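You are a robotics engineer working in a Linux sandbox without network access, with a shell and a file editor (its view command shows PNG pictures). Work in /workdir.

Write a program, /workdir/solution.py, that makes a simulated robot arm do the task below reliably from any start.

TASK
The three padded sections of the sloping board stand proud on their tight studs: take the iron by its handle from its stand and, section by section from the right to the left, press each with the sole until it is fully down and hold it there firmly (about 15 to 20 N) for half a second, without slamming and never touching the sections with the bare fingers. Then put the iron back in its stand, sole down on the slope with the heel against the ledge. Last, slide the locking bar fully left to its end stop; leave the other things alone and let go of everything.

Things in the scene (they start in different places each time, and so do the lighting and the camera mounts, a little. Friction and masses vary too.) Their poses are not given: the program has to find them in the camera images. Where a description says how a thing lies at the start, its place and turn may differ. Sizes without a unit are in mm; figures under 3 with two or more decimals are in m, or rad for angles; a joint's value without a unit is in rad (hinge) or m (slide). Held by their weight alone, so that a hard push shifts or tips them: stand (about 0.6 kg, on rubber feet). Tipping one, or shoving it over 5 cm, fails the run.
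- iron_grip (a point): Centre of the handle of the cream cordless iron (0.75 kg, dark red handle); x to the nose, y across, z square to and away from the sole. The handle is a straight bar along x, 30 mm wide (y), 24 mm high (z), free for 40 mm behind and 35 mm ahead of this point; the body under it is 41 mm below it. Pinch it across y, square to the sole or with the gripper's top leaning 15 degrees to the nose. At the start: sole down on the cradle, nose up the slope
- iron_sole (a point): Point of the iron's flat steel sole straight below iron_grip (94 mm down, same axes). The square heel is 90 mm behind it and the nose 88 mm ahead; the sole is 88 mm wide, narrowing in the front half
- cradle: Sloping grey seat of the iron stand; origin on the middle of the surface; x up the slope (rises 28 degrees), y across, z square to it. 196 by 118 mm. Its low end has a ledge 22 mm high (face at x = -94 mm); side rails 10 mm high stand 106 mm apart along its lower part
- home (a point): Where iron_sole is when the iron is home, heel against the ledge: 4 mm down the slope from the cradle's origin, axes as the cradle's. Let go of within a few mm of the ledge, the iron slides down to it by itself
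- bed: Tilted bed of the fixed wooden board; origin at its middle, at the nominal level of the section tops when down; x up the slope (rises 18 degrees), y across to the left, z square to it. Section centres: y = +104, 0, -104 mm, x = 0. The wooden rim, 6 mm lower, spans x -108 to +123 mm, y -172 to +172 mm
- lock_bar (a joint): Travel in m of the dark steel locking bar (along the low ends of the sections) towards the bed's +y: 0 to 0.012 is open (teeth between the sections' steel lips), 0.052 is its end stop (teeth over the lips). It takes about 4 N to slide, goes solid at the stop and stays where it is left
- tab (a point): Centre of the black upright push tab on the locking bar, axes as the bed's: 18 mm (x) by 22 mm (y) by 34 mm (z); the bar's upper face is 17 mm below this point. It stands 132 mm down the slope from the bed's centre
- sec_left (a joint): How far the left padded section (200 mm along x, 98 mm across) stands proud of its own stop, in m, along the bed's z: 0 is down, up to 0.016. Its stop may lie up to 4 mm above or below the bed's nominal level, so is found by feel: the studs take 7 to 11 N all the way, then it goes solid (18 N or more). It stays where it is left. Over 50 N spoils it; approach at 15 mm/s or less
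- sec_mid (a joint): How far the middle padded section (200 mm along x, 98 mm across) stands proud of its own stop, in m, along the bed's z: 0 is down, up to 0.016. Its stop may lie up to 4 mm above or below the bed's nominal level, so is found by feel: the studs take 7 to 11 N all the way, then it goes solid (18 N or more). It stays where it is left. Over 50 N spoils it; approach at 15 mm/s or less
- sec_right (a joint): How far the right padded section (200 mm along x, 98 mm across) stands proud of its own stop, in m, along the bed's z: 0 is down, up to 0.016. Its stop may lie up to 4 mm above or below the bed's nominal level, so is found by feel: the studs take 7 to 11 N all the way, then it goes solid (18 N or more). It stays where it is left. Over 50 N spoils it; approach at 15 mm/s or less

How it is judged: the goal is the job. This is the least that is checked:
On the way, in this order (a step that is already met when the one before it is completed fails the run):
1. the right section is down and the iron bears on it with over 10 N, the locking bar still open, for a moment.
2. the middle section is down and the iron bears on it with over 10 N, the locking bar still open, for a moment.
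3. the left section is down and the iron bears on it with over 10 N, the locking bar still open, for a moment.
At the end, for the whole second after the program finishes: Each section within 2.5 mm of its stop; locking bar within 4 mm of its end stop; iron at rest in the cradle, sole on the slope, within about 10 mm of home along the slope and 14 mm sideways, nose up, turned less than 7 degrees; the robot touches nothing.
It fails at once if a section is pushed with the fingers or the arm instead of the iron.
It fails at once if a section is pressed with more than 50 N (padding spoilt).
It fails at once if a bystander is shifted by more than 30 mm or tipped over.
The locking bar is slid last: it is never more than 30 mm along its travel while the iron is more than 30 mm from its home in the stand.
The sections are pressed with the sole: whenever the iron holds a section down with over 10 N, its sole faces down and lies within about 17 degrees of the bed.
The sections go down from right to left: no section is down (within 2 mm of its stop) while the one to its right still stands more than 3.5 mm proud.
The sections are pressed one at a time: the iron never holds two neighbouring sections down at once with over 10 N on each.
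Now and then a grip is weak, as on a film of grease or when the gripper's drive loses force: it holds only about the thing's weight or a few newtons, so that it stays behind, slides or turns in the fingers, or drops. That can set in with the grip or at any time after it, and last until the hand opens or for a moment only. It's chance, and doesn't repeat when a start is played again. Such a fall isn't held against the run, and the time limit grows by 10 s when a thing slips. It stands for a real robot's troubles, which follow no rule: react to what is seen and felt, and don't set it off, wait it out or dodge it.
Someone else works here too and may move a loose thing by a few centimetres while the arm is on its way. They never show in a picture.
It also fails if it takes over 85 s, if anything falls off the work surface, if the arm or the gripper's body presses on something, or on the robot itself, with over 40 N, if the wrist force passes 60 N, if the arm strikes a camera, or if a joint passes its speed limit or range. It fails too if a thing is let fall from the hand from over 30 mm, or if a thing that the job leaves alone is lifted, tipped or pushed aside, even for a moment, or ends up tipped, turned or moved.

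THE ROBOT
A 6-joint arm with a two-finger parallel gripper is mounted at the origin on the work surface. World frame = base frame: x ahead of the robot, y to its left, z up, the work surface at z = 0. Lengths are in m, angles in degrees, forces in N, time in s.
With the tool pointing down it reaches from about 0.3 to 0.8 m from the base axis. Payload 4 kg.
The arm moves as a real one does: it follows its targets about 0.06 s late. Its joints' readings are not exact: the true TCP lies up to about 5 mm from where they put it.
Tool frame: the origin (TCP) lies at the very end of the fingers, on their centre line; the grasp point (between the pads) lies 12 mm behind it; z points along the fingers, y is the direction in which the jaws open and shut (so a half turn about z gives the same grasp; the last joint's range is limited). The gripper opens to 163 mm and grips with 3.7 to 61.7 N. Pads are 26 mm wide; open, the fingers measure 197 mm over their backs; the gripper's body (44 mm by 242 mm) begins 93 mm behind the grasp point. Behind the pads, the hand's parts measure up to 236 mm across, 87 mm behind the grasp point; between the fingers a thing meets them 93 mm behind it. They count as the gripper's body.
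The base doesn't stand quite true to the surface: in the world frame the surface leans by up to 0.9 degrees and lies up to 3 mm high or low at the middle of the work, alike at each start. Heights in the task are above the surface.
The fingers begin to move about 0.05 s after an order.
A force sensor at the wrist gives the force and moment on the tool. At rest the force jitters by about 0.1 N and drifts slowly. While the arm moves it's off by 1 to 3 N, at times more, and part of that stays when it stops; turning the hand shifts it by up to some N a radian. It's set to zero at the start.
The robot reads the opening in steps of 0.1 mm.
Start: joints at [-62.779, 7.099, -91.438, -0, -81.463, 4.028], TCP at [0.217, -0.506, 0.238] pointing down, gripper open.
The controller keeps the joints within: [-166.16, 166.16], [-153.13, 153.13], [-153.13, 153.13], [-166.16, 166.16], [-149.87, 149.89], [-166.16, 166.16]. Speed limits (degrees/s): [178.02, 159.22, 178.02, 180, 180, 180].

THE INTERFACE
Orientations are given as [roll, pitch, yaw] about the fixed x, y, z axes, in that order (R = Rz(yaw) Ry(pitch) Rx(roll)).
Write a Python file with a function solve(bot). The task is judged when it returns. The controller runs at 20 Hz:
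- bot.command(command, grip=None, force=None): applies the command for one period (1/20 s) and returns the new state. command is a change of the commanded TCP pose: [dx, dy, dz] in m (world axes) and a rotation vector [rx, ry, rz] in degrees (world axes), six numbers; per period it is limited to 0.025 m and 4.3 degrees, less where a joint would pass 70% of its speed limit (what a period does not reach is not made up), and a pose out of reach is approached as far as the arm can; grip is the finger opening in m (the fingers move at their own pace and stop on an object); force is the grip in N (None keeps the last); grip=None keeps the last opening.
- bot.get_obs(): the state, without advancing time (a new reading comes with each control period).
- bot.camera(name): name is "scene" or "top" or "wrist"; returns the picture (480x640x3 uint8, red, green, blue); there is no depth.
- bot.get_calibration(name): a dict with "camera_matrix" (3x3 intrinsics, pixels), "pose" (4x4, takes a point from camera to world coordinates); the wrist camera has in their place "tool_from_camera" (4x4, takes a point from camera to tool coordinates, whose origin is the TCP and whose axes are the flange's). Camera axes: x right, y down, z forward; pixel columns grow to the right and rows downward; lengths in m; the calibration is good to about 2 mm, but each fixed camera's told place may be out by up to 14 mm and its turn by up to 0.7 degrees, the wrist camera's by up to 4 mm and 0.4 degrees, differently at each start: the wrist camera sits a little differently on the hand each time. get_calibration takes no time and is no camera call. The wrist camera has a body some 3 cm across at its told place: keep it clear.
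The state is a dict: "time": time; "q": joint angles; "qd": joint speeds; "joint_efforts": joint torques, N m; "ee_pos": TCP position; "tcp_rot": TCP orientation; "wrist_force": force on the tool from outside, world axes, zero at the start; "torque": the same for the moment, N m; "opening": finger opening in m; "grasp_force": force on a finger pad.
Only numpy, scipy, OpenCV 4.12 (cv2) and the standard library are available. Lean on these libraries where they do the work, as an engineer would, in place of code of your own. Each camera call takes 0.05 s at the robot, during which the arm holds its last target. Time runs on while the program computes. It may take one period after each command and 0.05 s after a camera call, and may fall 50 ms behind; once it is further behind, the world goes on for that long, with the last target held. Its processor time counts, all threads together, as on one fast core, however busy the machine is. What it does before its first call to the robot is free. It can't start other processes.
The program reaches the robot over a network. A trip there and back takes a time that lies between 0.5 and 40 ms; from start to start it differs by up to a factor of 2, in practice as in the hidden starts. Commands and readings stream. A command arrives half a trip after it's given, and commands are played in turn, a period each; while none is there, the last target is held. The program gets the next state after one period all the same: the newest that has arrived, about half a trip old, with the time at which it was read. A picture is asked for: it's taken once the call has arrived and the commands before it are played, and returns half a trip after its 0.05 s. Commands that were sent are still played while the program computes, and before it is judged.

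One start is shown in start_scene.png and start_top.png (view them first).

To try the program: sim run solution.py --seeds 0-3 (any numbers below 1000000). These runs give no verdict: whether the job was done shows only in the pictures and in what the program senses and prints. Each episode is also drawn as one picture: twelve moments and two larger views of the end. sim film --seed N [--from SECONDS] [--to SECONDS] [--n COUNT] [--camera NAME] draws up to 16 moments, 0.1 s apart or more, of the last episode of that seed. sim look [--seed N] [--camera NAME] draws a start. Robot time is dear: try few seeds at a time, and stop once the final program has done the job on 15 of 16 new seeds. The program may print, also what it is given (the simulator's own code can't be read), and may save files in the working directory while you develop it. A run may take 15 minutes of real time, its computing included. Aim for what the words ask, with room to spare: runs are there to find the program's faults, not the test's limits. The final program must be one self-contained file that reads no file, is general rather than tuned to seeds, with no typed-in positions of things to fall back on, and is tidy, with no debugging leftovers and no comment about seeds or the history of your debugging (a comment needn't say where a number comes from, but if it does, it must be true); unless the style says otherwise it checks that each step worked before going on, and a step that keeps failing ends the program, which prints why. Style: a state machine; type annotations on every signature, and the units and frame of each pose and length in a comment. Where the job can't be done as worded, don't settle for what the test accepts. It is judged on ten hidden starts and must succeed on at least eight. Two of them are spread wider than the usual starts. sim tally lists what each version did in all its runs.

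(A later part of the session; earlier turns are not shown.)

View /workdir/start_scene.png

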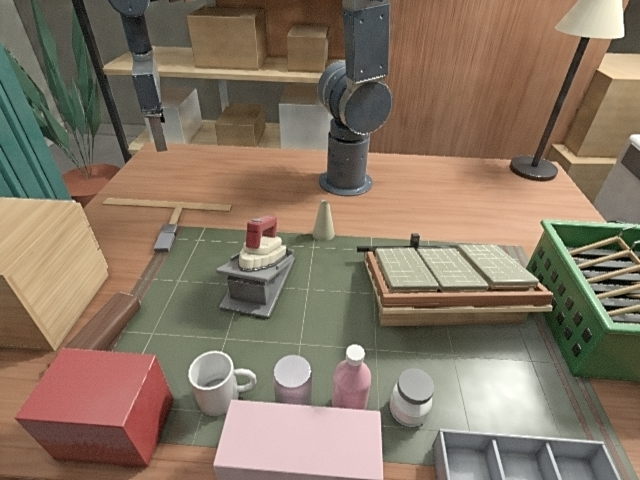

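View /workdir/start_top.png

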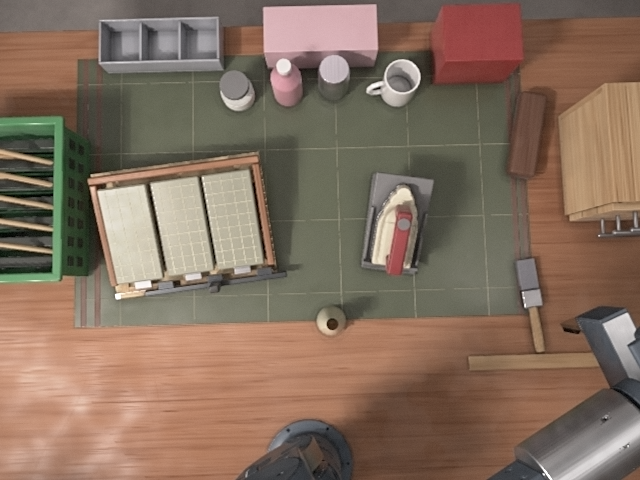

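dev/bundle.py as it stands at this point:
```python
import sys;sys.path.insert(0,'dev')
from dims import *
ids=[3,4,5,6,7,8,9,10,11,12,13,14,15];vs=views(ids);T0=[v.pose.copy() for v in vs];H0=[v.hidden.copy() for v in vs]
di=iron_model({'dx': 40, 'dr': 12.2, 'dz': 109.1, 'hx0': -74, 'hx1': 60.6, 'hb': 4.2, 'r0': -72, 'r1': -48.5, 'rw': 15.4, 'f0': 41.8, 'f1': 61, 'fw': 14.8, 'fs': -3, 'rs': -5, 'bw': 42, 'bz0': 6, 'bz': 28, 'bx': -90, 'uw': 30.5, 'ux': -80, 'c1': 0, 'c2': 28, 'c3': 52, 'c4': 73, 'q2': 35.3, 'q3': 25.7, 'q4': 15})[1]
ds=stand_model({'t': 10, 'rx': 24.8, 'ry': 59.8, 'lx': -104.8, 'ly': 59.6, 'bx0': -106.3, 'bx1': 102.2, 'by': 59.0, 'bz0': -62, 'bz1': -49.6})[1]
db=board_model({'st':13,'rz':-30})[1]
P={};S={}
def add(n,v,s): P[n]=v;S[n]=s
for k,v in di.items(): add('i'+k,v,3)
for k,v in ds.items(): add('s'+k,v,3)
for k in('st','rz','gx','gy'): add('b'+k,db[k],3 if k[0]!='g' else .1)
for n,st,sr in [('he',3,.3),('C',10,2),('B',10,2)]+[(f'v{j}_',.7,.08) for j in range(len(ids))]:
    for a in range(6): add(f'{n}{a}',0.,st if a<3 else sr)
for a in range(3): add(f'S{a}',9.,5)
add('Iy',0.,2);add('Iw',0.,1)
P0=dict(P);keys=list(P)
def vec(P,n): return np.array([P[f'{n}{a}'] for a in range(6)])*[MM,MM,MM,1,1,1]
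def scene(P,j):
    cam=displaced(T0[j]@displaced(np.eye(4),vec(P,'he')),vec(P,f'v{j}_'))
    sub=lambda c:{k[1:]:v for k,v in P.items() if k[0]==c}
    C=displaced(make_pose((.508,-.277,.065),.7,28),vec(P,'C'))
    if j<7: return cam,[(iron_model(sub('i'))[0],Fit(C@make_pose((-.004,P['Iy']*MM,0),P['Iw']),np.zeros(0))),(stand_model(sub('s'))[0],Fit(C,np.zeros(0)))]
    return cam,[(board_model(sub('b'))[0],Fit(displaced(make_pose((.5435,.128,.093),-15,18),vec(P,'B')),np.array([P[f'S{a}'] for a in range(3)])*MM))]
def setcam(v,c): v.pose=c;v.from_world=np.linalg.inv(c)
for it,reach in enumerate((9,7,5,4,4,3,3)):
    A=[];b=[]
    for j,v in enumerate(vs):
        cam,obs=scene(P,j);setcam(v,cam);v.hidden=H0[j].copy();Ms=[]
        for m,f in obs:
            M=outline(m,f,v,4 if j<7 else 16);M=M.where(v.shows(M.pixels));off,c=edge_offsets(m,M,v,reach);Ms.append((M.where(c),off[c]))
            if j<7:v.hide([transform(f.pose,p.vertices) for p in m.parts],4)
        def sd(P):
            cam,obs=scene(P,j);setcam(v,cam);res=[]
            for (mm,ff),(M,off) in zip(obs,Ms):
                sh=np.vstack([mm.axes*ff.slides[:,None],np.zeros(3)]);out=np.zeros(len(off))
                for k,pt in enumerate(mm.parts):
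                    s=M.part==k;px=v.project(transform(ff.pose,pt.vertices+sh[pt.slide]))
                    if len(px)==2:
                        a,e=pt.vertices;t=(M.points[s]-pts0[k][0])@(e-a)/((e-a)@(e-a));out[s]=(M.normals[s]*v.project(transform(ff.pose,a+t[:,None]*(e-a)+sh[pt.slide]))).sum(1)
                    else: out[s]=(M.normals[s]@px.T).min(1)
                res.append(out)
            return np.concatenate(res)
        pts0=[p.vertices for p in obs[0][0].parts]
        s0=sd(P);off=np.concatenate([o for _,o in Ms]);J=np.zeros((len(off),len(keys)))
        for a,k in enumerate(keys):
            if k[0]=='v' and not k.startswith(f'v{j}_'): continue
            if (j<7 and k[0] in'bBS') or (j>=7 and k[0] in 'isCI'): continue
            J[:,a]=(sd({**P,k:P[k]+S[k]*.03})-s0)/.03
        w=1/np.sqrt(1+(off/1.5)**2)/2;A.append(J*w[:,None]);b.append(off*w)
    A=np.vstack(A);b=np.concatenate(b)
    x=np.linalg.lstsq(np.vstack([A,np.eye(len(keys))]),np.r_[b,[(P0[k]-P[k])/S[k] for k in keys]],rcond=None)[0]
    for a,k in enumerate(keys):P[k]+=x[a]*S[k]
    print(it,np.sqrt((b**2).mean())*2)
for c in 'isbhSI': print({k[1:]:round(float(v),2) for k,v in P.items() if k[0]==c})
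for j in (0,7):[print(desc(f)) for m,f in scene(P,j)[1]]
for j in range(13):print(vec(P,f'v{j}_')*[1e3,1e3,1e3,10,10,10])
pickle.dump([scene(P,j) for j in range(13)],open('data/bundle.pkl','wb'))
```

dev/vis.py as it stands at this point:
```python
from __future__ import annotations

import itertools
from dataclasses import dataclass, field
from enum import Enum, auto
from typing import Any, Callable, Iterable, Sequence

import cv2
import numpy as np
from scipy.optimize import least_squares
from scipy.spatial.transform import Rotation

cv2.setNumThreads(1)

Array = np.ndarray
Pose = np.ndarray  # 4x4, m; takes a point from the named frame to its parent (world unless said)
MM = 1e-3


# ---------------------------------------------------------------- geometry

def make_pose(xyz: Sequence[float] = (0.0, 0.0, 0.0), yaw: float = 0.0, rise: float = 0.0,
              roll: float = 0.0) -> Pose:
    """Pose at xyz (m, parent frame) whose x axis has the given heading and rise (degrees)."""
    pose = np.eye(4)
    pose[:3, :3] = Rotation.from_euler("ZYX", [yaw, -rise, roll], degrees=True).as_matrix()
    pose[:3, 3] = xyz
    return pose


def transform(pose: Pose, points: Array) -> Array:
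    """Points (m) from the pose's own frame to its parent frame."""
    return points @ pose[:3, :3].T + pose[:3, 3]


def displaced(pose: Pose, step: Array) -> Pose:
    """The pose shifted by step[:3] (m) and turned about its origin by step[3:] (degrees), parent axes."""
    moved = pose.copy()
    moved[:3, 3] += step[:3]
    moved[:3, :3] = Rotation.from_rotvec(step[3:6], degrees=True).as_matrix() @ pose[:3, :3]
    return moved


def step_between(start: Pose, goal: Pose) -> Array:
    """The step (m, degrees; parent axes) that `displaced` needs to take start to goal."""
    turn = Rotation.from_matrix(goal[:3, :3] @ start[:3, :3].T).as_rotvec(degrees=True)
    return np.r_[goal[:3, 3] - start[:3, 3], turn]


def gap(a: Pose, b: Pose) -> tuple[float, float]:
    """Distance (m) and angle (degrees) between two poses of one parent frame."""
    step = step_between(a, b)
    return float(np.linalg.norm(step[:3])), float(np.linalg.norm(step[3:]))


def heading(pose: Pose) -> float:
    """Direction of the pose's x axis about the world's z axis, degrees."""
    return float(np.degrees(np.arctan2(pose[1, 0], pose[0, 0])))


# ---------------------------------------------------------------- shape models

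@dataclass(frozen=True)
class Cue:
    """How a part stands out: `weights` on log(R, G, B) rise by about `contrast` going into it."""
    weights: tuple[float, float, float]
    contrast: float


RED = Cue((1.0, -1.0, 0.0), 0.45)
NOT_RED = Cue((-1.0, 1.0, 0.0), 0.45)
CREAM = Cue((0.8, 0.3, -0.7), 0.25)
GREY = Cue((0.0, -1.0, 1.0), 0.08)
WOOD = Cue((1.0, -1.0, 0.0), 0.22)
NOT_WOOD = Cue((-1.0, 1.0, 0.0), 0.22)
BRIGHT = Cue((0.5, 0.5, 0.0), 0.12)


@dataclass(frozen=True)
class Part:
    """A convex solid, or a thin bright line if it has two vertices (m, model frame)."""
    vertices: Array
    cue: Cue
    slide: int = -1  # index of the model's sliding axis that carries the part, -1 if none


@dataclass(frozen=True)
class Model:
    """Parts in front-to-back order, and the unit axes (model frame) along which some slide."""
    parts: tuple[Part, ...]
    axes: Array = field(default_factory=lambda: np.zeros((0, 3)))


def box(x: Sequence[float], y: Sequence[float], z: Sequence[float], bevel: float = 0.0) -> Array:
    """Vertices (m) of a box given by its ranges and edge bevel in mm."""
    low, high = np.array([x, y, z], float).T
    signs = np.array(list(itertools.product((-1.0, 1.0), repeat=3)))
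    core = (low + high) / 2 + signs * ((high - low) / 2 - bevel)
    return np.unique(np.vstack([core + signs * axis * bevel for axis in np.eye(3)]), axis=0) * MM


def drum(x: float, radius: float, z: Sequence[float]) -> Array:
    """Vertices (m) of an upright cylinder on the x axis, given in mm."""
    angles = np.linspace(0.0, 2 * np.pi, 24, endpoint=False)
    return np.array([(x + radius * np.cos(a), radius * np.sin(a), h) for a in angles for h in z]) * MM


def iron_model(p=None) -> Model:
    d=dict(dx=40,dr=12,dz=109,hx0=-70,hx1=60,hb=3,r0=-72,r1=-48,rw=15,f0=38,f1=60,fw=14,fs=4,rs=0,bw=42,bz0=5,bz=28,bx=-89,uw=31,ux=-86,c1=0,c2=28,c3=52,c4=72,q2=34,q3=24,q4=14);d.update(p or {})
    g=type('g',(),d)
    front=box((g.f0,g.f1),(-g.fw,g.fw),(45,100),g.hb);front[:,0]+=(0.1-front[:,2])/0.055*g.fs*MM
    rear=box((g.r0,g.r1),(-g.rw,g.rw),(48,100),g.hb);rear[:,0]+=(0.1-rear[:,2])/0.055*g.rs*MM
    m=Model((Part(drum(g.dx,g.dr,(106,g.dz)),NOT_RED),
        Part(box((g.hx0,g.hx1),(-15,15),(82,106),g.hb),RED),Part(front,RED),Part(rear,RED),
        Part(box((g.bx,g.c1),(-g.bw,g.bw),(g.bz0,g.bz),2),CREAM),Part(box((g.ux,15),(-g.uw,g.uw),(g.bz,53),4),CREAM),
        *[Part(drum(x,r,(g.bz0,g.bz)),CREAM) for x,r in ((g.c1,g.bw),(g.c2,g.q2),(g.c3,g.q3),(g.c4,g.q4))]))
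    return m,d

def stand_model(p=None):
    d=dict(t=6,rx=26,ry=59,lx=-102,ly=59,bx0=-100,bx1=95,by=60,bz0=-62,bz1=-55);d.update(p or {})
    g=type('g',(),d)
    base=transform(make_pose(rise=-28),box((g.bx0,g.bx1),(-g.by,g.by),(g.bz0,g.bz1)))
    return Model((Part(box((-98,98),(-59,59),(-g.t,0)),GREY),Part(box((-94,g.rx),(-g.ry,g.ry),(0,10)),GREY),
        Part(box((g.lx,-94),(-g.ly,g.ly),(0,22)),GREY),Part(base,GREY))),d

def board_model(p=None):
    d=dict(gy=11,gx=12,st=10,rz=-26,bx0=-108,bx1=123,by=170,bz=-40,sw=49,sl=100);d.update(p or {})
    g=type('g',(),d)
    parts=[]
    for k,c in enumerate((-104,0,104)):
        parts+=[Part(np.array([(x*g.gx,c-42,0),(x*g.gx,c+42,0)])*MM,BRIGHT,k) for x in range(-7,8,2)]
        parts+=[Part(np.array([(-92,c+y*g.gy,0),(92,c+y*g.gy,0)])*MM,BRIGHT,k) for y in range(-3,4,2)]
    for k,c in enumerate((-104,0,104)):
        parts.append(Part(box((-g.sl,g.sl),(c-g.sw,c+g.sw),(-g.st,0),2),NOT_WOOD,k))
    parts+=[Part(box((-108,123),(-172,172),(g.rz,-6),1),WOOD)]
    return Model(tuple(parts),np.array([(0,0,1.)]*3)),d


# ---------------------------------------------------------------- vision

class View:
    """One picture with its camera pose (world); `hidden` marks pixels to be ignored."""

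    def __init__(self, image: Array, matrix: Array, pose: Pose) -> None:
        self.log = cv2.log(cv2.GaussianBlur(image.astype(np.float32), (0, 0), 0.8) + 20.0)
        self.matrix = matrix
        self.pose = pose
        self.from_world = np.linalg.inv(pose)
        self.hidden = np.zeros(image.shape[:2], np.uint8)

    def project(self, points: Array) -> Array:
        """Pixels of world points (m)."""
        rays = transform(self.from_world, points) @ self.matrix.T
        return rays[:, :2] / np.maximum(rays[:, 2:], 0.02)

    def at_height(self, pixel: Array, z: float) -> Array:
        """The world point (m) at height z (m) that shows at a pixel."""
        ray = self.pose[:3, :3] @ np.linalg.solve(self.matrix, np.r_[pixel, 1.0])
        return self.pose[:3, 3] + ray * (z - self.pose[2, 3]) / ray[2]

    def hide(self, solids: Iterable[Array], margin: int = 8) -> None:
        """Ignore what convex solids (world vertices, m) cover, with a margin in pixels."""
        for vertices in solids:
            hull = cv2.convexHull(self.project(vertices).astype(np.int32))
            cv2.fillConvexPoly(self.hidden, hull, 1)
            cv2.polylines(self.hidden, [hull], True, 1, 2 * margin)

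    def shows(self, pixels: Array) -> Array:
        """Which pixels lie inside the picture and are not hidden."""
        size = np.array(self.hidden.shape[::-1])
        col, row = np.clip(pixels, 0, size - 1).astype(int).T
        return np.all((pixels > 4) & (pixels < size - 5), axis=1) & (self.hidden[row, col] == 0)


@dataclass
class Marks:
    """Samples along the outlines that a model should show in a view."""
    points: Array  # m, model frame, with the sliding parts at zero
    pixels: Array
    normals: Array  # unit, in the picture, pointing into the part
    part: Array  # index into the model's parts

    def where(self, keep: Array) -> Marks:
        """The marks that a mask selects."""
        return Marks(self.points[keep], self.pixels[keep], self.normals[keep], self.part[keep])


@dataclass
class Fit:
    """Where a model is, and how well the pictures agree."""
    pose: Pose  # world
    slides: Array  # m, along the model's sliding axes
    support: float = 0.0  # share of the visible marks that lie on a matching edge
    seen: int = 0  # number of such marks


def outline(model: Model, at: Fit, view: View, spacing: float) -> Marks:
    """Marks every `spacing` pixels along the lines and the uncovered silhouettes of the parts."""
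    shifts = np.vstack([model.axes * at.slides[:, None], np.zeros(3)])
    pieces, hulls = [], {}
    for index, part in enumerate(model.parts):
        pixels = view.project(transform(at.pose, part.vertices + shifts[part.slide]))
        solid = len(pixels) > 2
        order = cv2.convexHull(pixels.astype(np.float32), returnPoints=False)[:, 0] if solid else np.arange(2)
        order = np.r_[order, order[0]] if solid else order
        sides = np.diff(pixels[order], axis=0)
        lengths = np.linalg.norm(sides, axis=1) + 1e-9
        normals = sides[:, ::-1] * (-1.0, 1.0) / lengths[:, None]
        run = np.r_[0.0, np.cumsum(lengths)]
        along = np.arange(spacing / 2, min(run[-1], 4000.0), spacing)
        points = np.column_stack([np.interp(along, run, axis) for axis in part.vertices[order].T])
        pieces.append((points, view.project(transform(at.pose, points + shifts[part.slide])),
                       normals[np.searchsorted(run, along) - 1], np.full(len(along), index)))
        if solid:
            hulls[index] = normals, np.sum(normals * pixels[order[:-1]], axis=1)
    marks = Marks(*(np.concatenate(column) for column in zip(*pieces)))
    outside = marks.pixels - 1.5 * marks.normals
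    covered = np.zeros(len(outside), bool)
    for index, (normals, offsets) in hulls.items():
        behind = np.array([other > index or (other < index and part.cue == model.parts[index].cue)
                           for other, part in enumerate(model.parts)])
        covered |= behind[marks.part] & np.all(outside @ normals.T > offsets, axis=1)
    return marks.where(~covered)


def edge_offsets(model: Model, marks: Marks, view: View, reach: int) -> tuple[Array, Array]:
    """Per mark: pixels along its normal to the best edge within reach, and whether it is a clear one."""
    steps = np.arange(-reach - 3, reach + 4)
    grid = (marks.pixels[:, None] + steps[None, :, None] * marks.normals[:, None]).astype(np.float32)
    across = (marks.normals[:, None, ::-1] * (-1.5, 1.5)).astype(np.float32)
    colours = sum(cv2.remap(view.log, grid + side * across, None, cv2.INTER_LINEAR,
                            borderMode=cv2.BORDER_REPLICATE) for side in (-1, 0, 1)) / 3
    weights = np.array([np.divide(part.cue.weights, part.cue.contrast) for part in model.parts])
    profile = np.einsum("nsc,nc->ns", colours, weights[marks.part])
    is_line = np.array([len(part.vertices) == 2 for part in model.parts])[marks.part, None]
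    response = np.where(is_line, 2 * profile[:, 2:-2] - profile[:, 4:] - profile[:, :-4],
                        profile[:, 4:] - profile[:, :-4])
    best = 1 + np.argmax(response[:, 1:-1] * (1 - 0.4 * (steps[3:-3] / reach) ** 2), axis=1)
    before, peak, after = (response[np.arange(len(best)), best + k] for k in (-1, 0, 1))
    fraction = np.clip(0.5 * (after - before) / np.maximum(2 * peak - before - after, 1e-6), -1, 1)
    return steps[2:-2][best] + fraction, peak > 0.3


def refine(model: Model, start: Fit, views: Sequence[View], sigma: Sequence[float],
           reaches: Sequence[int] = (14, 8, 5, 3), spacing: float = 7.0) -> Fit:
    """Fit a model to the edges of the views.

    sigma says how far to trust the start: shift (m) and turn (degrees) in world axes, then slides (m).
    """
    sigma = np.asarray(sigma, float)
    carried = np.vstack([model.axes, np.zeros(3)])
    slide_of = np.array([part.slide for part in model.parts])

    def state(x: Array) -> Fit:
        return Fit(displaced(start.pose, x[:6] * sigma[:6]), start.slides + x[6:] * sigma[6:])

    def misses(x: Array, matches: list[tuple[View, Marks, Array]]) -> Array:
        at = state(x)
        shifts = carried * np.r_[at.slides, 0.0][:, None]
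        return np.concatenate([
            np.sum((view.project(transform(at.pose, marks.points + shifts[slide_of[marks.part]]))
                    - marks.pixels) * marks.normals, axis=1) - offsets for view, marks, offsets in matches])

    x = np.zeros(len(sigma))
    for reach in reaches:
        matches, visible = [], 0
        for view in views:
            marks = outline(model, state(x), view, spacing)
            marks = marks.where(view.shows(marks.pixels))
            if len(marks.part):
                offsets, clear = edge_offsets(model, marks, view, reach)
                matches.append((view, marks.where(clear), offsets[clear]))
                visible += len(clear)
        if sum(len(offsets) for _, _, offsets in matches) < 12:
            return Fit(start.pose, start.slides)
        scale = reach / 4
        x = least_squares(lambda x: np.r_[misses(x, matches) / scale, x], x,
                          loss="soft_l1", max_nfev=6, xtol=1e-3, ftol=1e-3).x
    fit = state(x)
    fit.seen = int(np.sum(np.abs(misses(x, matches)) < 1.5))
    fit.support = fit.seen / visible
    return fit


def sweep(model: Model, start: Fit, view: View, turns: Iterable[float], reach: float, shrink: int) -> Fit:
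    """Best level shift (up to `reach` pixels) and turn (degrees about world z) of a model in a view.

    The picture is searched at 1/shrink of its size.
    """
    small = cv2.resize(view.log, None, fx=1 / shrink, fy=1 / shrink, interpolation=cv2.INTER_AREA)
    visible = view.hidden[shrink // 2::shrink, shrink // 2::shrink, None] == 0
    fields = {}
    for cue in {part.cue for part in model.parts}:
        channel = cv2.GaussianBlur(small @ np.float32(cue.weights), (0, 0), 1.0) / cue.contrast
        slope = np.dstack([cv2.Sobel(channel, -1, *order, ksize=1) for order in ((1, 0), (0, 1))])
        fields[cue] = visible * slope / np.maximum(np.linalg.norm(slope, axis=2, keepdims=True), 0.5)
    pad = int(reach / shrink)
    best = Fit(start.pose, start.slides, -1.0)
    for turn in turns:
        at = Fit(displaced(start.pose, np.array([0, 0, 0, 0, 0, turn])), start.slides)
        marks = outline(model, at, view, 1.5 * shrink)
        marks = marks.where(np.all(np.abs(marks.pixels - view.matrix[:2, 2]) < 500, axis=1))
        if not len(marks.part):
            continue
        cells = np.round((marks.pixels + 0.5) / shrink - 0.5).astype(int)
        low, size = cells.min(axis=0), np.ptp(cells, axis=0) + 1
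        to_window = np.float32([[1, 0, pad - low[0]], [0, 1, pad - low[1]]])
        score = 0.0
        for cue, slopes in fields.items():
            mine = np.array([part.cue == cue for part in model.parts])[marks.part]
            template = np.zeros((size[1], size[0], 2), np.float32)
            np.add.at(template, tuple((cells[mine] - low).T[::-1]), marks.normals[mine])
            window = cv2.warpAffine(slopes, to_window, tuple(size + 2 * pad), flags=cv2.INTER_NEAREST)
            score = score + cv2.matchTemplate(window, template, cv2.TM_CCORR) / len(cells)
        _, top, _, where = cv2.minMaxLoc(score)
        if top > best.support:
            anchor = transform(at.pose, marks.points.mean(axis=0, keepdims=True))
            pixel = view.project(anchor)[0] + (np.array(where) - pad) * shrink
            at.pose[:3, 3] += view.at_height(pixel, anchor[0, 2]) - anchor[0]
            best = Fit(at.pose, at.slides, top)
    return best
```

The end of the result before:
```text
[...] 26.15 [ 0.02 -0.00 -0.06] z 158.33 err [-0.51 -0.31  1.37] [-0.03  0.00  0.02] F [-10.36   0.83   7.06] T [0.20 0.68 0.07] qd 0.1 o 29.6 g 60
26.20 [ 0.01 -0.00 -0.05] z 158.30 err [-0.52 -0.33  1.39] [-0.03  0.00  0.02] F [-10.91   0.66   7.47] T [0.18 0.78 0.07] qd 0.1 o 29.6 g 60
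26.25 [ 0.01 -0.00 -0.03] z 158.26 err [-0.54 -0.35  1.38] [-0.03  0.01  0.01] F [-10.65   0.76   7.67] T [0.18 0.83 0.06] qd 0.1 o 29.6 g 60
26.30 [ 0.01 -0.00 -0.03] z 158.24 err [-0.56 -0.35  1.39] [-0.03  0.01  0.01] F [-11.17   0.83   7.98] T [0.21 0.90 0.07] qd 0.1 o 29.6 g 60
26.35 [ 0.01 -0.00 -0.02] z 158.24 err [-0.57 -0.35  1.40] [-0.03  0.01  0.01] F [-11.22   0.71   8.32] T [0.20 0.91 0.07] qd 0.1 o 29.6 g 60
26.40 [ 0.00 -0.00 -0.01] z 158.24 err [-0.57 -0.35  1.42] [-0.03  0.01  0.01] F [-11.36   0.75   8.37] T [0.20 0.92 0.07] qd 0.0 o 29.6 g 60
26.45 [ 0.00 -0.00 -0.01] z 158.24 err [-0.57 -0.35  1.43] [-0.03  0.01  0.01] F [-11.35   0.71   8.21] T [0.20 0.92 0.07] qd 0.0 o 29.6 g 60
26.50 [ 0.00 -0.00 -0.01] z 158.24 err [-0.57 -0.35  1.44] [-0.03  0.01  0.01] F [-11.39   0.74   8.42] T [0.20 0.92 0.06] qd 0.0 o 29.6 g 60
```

```bash
cd /workdir; export OPENBLAS_NUM_THREADS=1; python3 - <<'E'
s=open('dev/bundle.py').read()
s=s.replace("ids=[3,4,5,6,7,8,9,10,11,12,13,14,15];vs=views(ids);","""d=pickle.load(open('data/run_2140533.pkl','rb'))
for k in (2,3,4,1):
    o=d['pics'][k][2];T=np.eye(4);T[:3,:3]=Rotation.from_euler('xyz',o['tcp_rot'],degrees=True).as_matrix();T[:3,3]=o['ee_pos']
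    r.append(dict(im=d['pics'][k][1],K=r[3]['K'],T=T@d['cal']['wrist']['tool_from_camera']))
ids=[3,4,5,6,7,8,9,22,23,24,10,11,12,13,14,15,25];vs=views(ids)
for v in vs[7:10]: v.hidden[295:,385:]=1;v.hidden[295:,:130]=1
""")
s=s.replace("j<7","j<10").replace("j>=7","j>=10").replace("(0,7)","(0,10)").replace("range(13)","range(17)")
s=s.replace("C=displaced(make_pose((.508,-.277,.065),.7,28),vec(P,'C'))","c=vec(P,'C');c[3:5]=vec(P,'B')[3:5];C=displaced(make_pose((.508,-.277,.065),.7,28),c)")
s=s.replace("k[0] in'bBS'","k[0] in'bS'")
s=s.replace("for k in('st','rz','gx','gy')","for k in('st','rz','gx','gy','rb','rt')").replace("for c in 'isbhSI'","for c in 'isbhSIB'")
s=s.replace("outline(m,f,v,4 if j<10 else 16)","outline(m,f,v,4 if j<10 else 8)")
s+='''
ims=[]
for j in (1,7,9,10,13,16):
    cam,obs=scene(P,j);v=vs[j];setcam(v,cam);v.hidden=H0[j];ims.append(draw(V,r[ids[j]]['im'],[(m,f,v) for m,f in obs],2,(130,10,320,460)))
sheet(ims,3,'m1.png')
'''
open('dev/bundle.py','w').write(s)
s=open('dev/vis.py').read()
s=s.replace("sw=49,sl=100)","sw=49,sl=100,rb=3,rt=-6)").replace("(g.rz,-6),1)","(g.rz,-6),g.rb)")
s=s.replace("q4=14)","q4=14,fz=45,rz=48,pb=4,hw=15,ft=100)").replace("(45,100),g.hb)","(g.fz,g.ft),g.pb)").replace("(48,100),g.hb)","(g.rz,100),g.pb)").replace("(-15,15),(82,106)","(-g.hw,g.hw),(82,106)")
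open('dev/vis.py','w').write(s)
E
python3 dev/bundle.py
```

View /workdir/m1.png

```text
0 1.066288470661924
1 0.6248806868970231
2 0.5000845201843054
3 0.45439106516038463
4 0.4451620233245317
5 0.43824483816023924
6 0.43607012413614527
{'dx': 39.24, 'dr': 12.16, 'dz': 108.78, 'hx0': -73.34, 'hx1': 60.26, 'hb': 4.56, 'r0': -70.21, 'r1': -48.39, 'rw': 15.69, 'f0': 40.99, 'f1': 60.11, 'fw': 14.32, 'fs': -3.24, 'rs': -5.06, 'bw': 41.55, 'bz0': 8.49, 'bz': 29.19, 'bx': -90.18, 'uw': 29.93, 'ux': -79.55, 'c1': -0.45, 'c2': 27.03, 'c3': 51.49, 'c4': 71.53, 'q2': 34.89, 'q3': 25.44, 'q4': 15.15, 'fz': 45.8, 'rz': 48.92, 'pb': 4.18, 'hw': 13.99, 'ft': 103.08}
{'t': 7.62, 'rx': 25.13, 'ry': 59.12, 'lx': -101.39, 'ly': 58.68, 'bx0': -104.95, 'bx1': 104.49, 'by': 59.86, 'bz0': -63.17, 'bz1': -53.08}
{'st': 13.39, 'rz': -33.77, 'gx': 12.01, 'gy': 11.01, 'rb': 2.3, 'rt': -6.0}
{'e0': -1.88, 'e1': -1.95, 'e2': -1.28, 'e3': 0.18, 'e4': 0.37, 'e5': 0.56}
{'0': 7.27, '1': 8.8, '2': 4.84}
{'y': -0.15, 'w': 0.03}
{'0': 2.84, '1': 0.5, '2': 2.01, '3': 0.46, '4': 0.2, '5': -0.09}
[ 506.6 -279.7   64.6] [  0.3 -27.8   0.5] [] 0.00 0
[ 510.1 -279.6   66.4] [  0.3 -27.8   0.5] [] 0.00 0
[546.3 128.5  95. ] [-15.2 -17.7   0.4] [7.3 8.8 4.8] 0.00 0
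[-0.3 -0.5 -0.3 -0.9  0.1  0.5]
[-0.4 -0.9 -0.9 -0.7  0.6  1. ]
[ 0.2 -0.5 -0.1 -0.9  0.4 -0. ]
[ 0.1 -0.6  0.1  0.1 -0.6  0.1]
[-0.2 -0.6  0.4 -0.4 -0.1 -0.9]
[-0.5 -0.3 -0.8 -0.3  0.7  0.6]
[ 1.1  0.3  0.3 -0.2 -1.   0.6]
[-0.2 -0.7 -0.2 -0.9  0.2  0.1]
[-0.3 -0.9 -0.2 -0.  -0.  -0.5]
[-0.1 -1.3  0.2  1.4 -0.1 -0.7]
[ 0.7 -0.1 -0.2  0.9 -0.2  1.8]
[ 0.4  1.7  0.4  0.7 -1.   2. ]
[ 0.1 -0.3 -0.2  0.  -0.4  0.3]
[ 0.7 -0.8  0.4 -0.3  0.6  0.7]
[ 0.3 -0.3  0.3 -0.5  0.3  0.6]
[ 0.   0.8 -0.   0.2 -0.3  1.9]
[ 0.6  0.  -0.1  0.9 -0.3  1.8]
```

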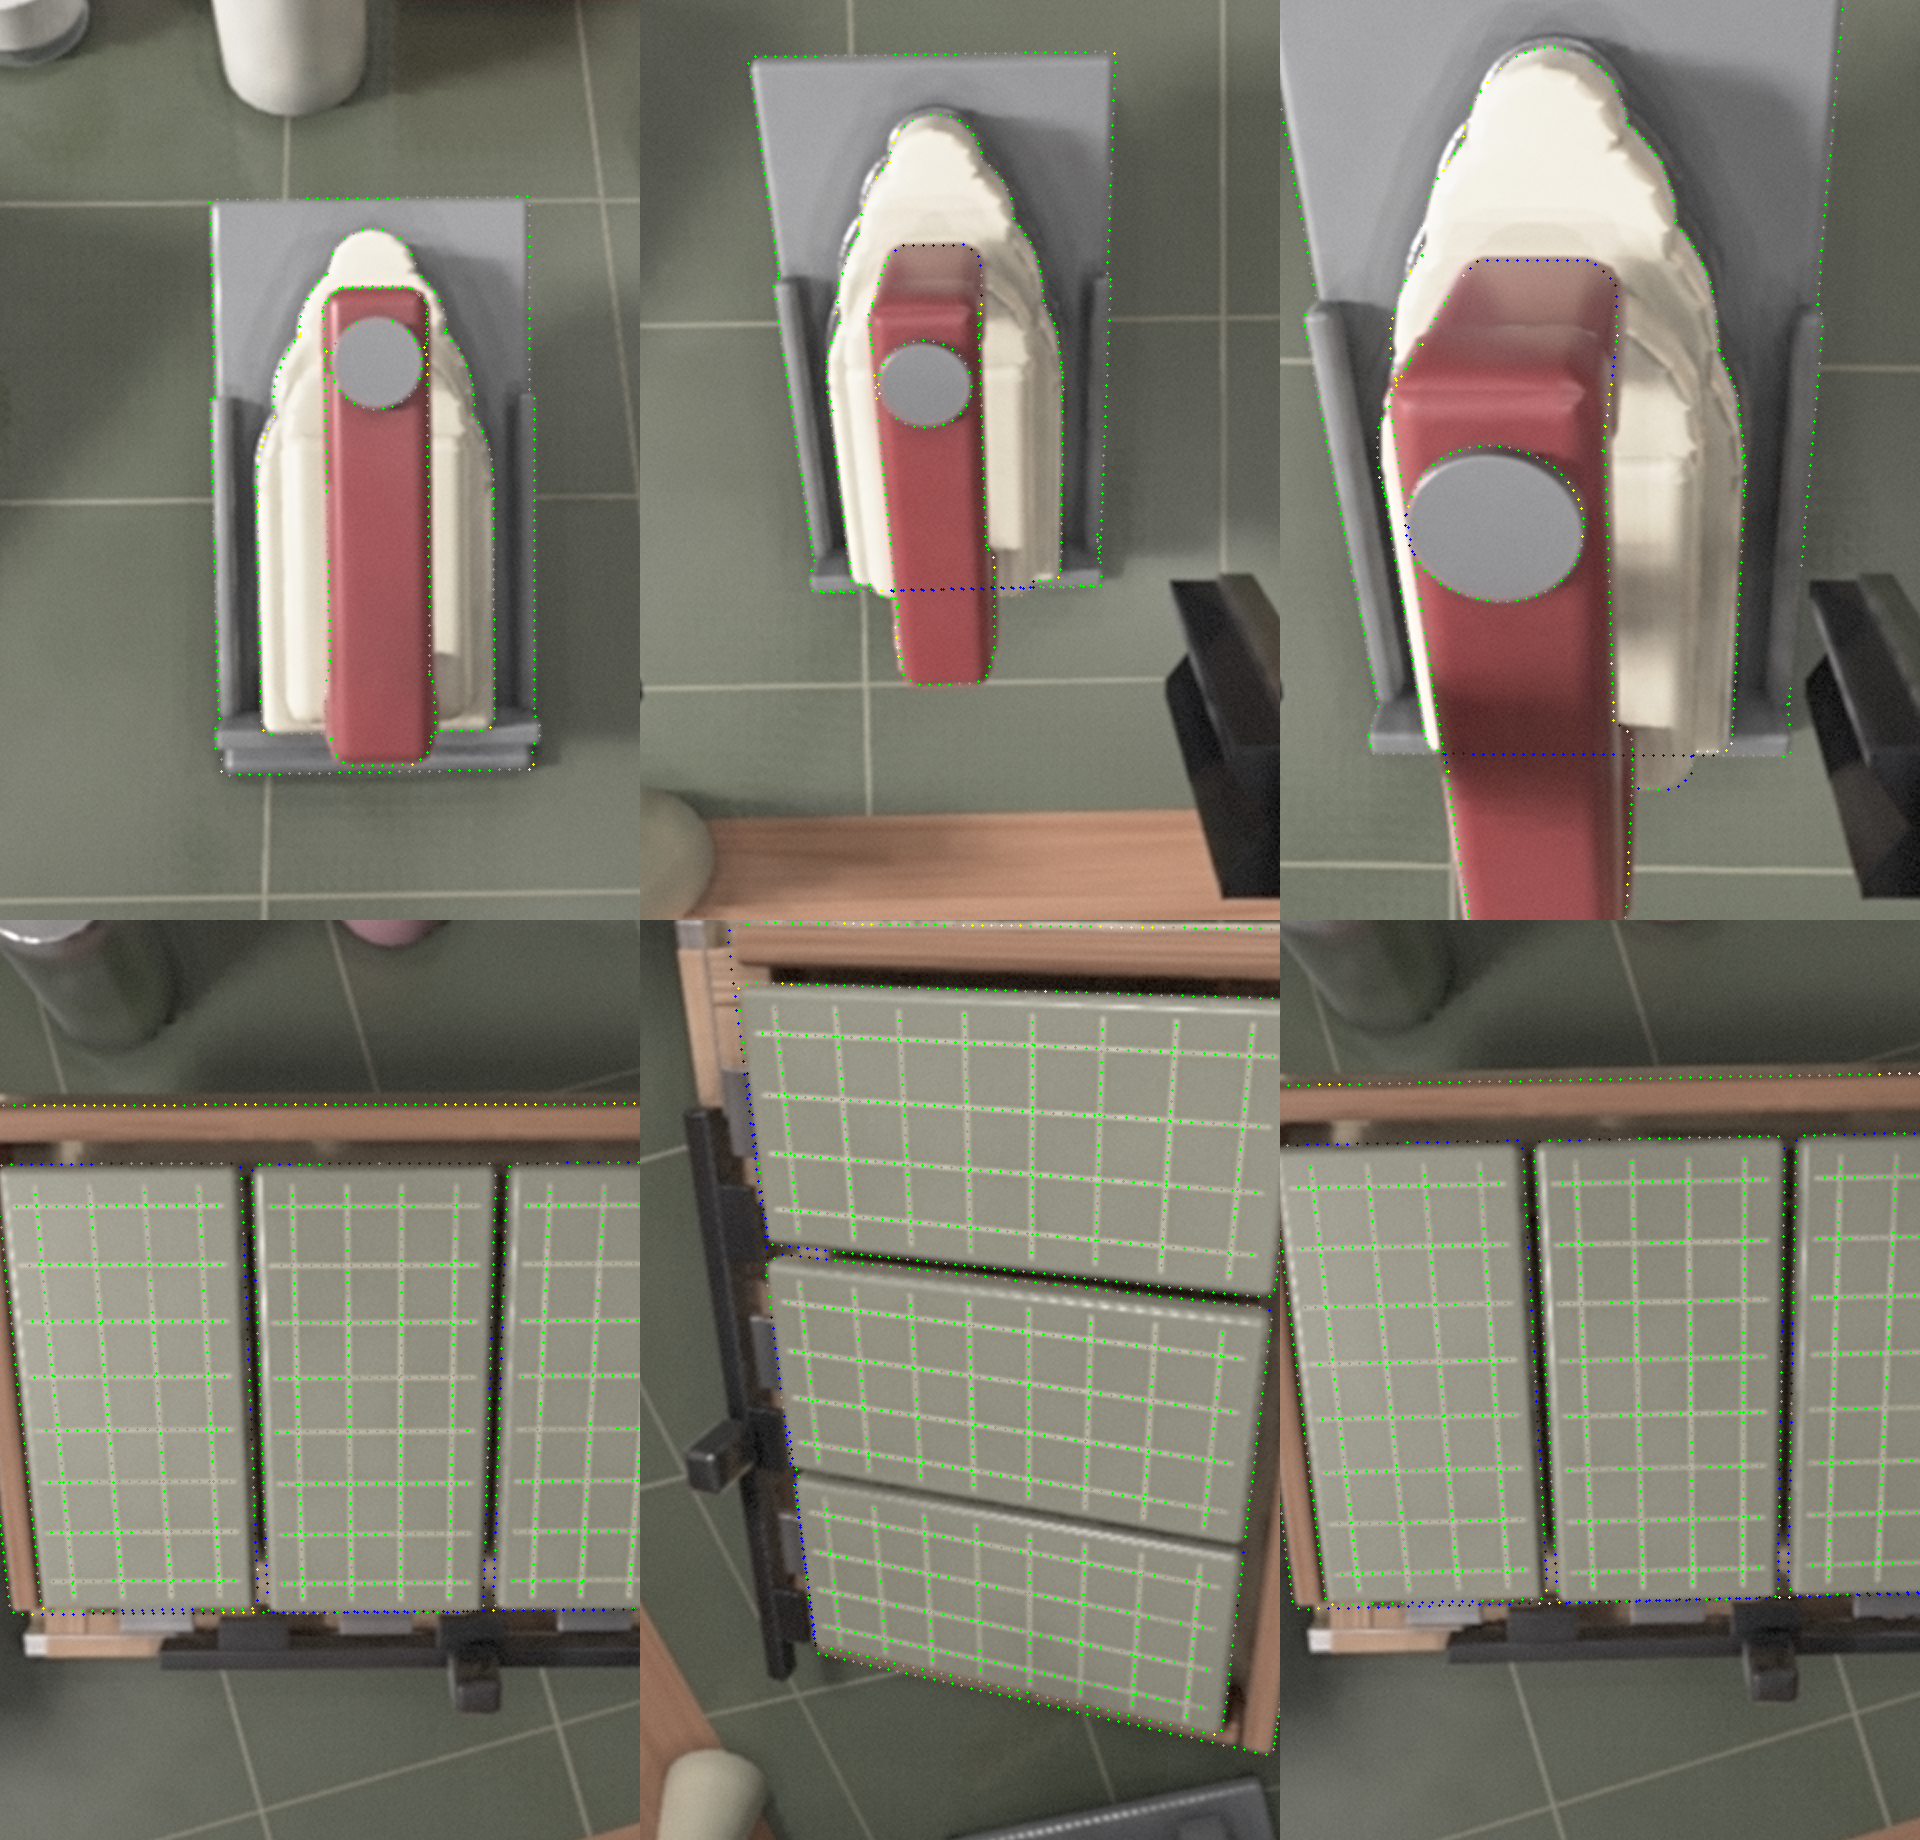

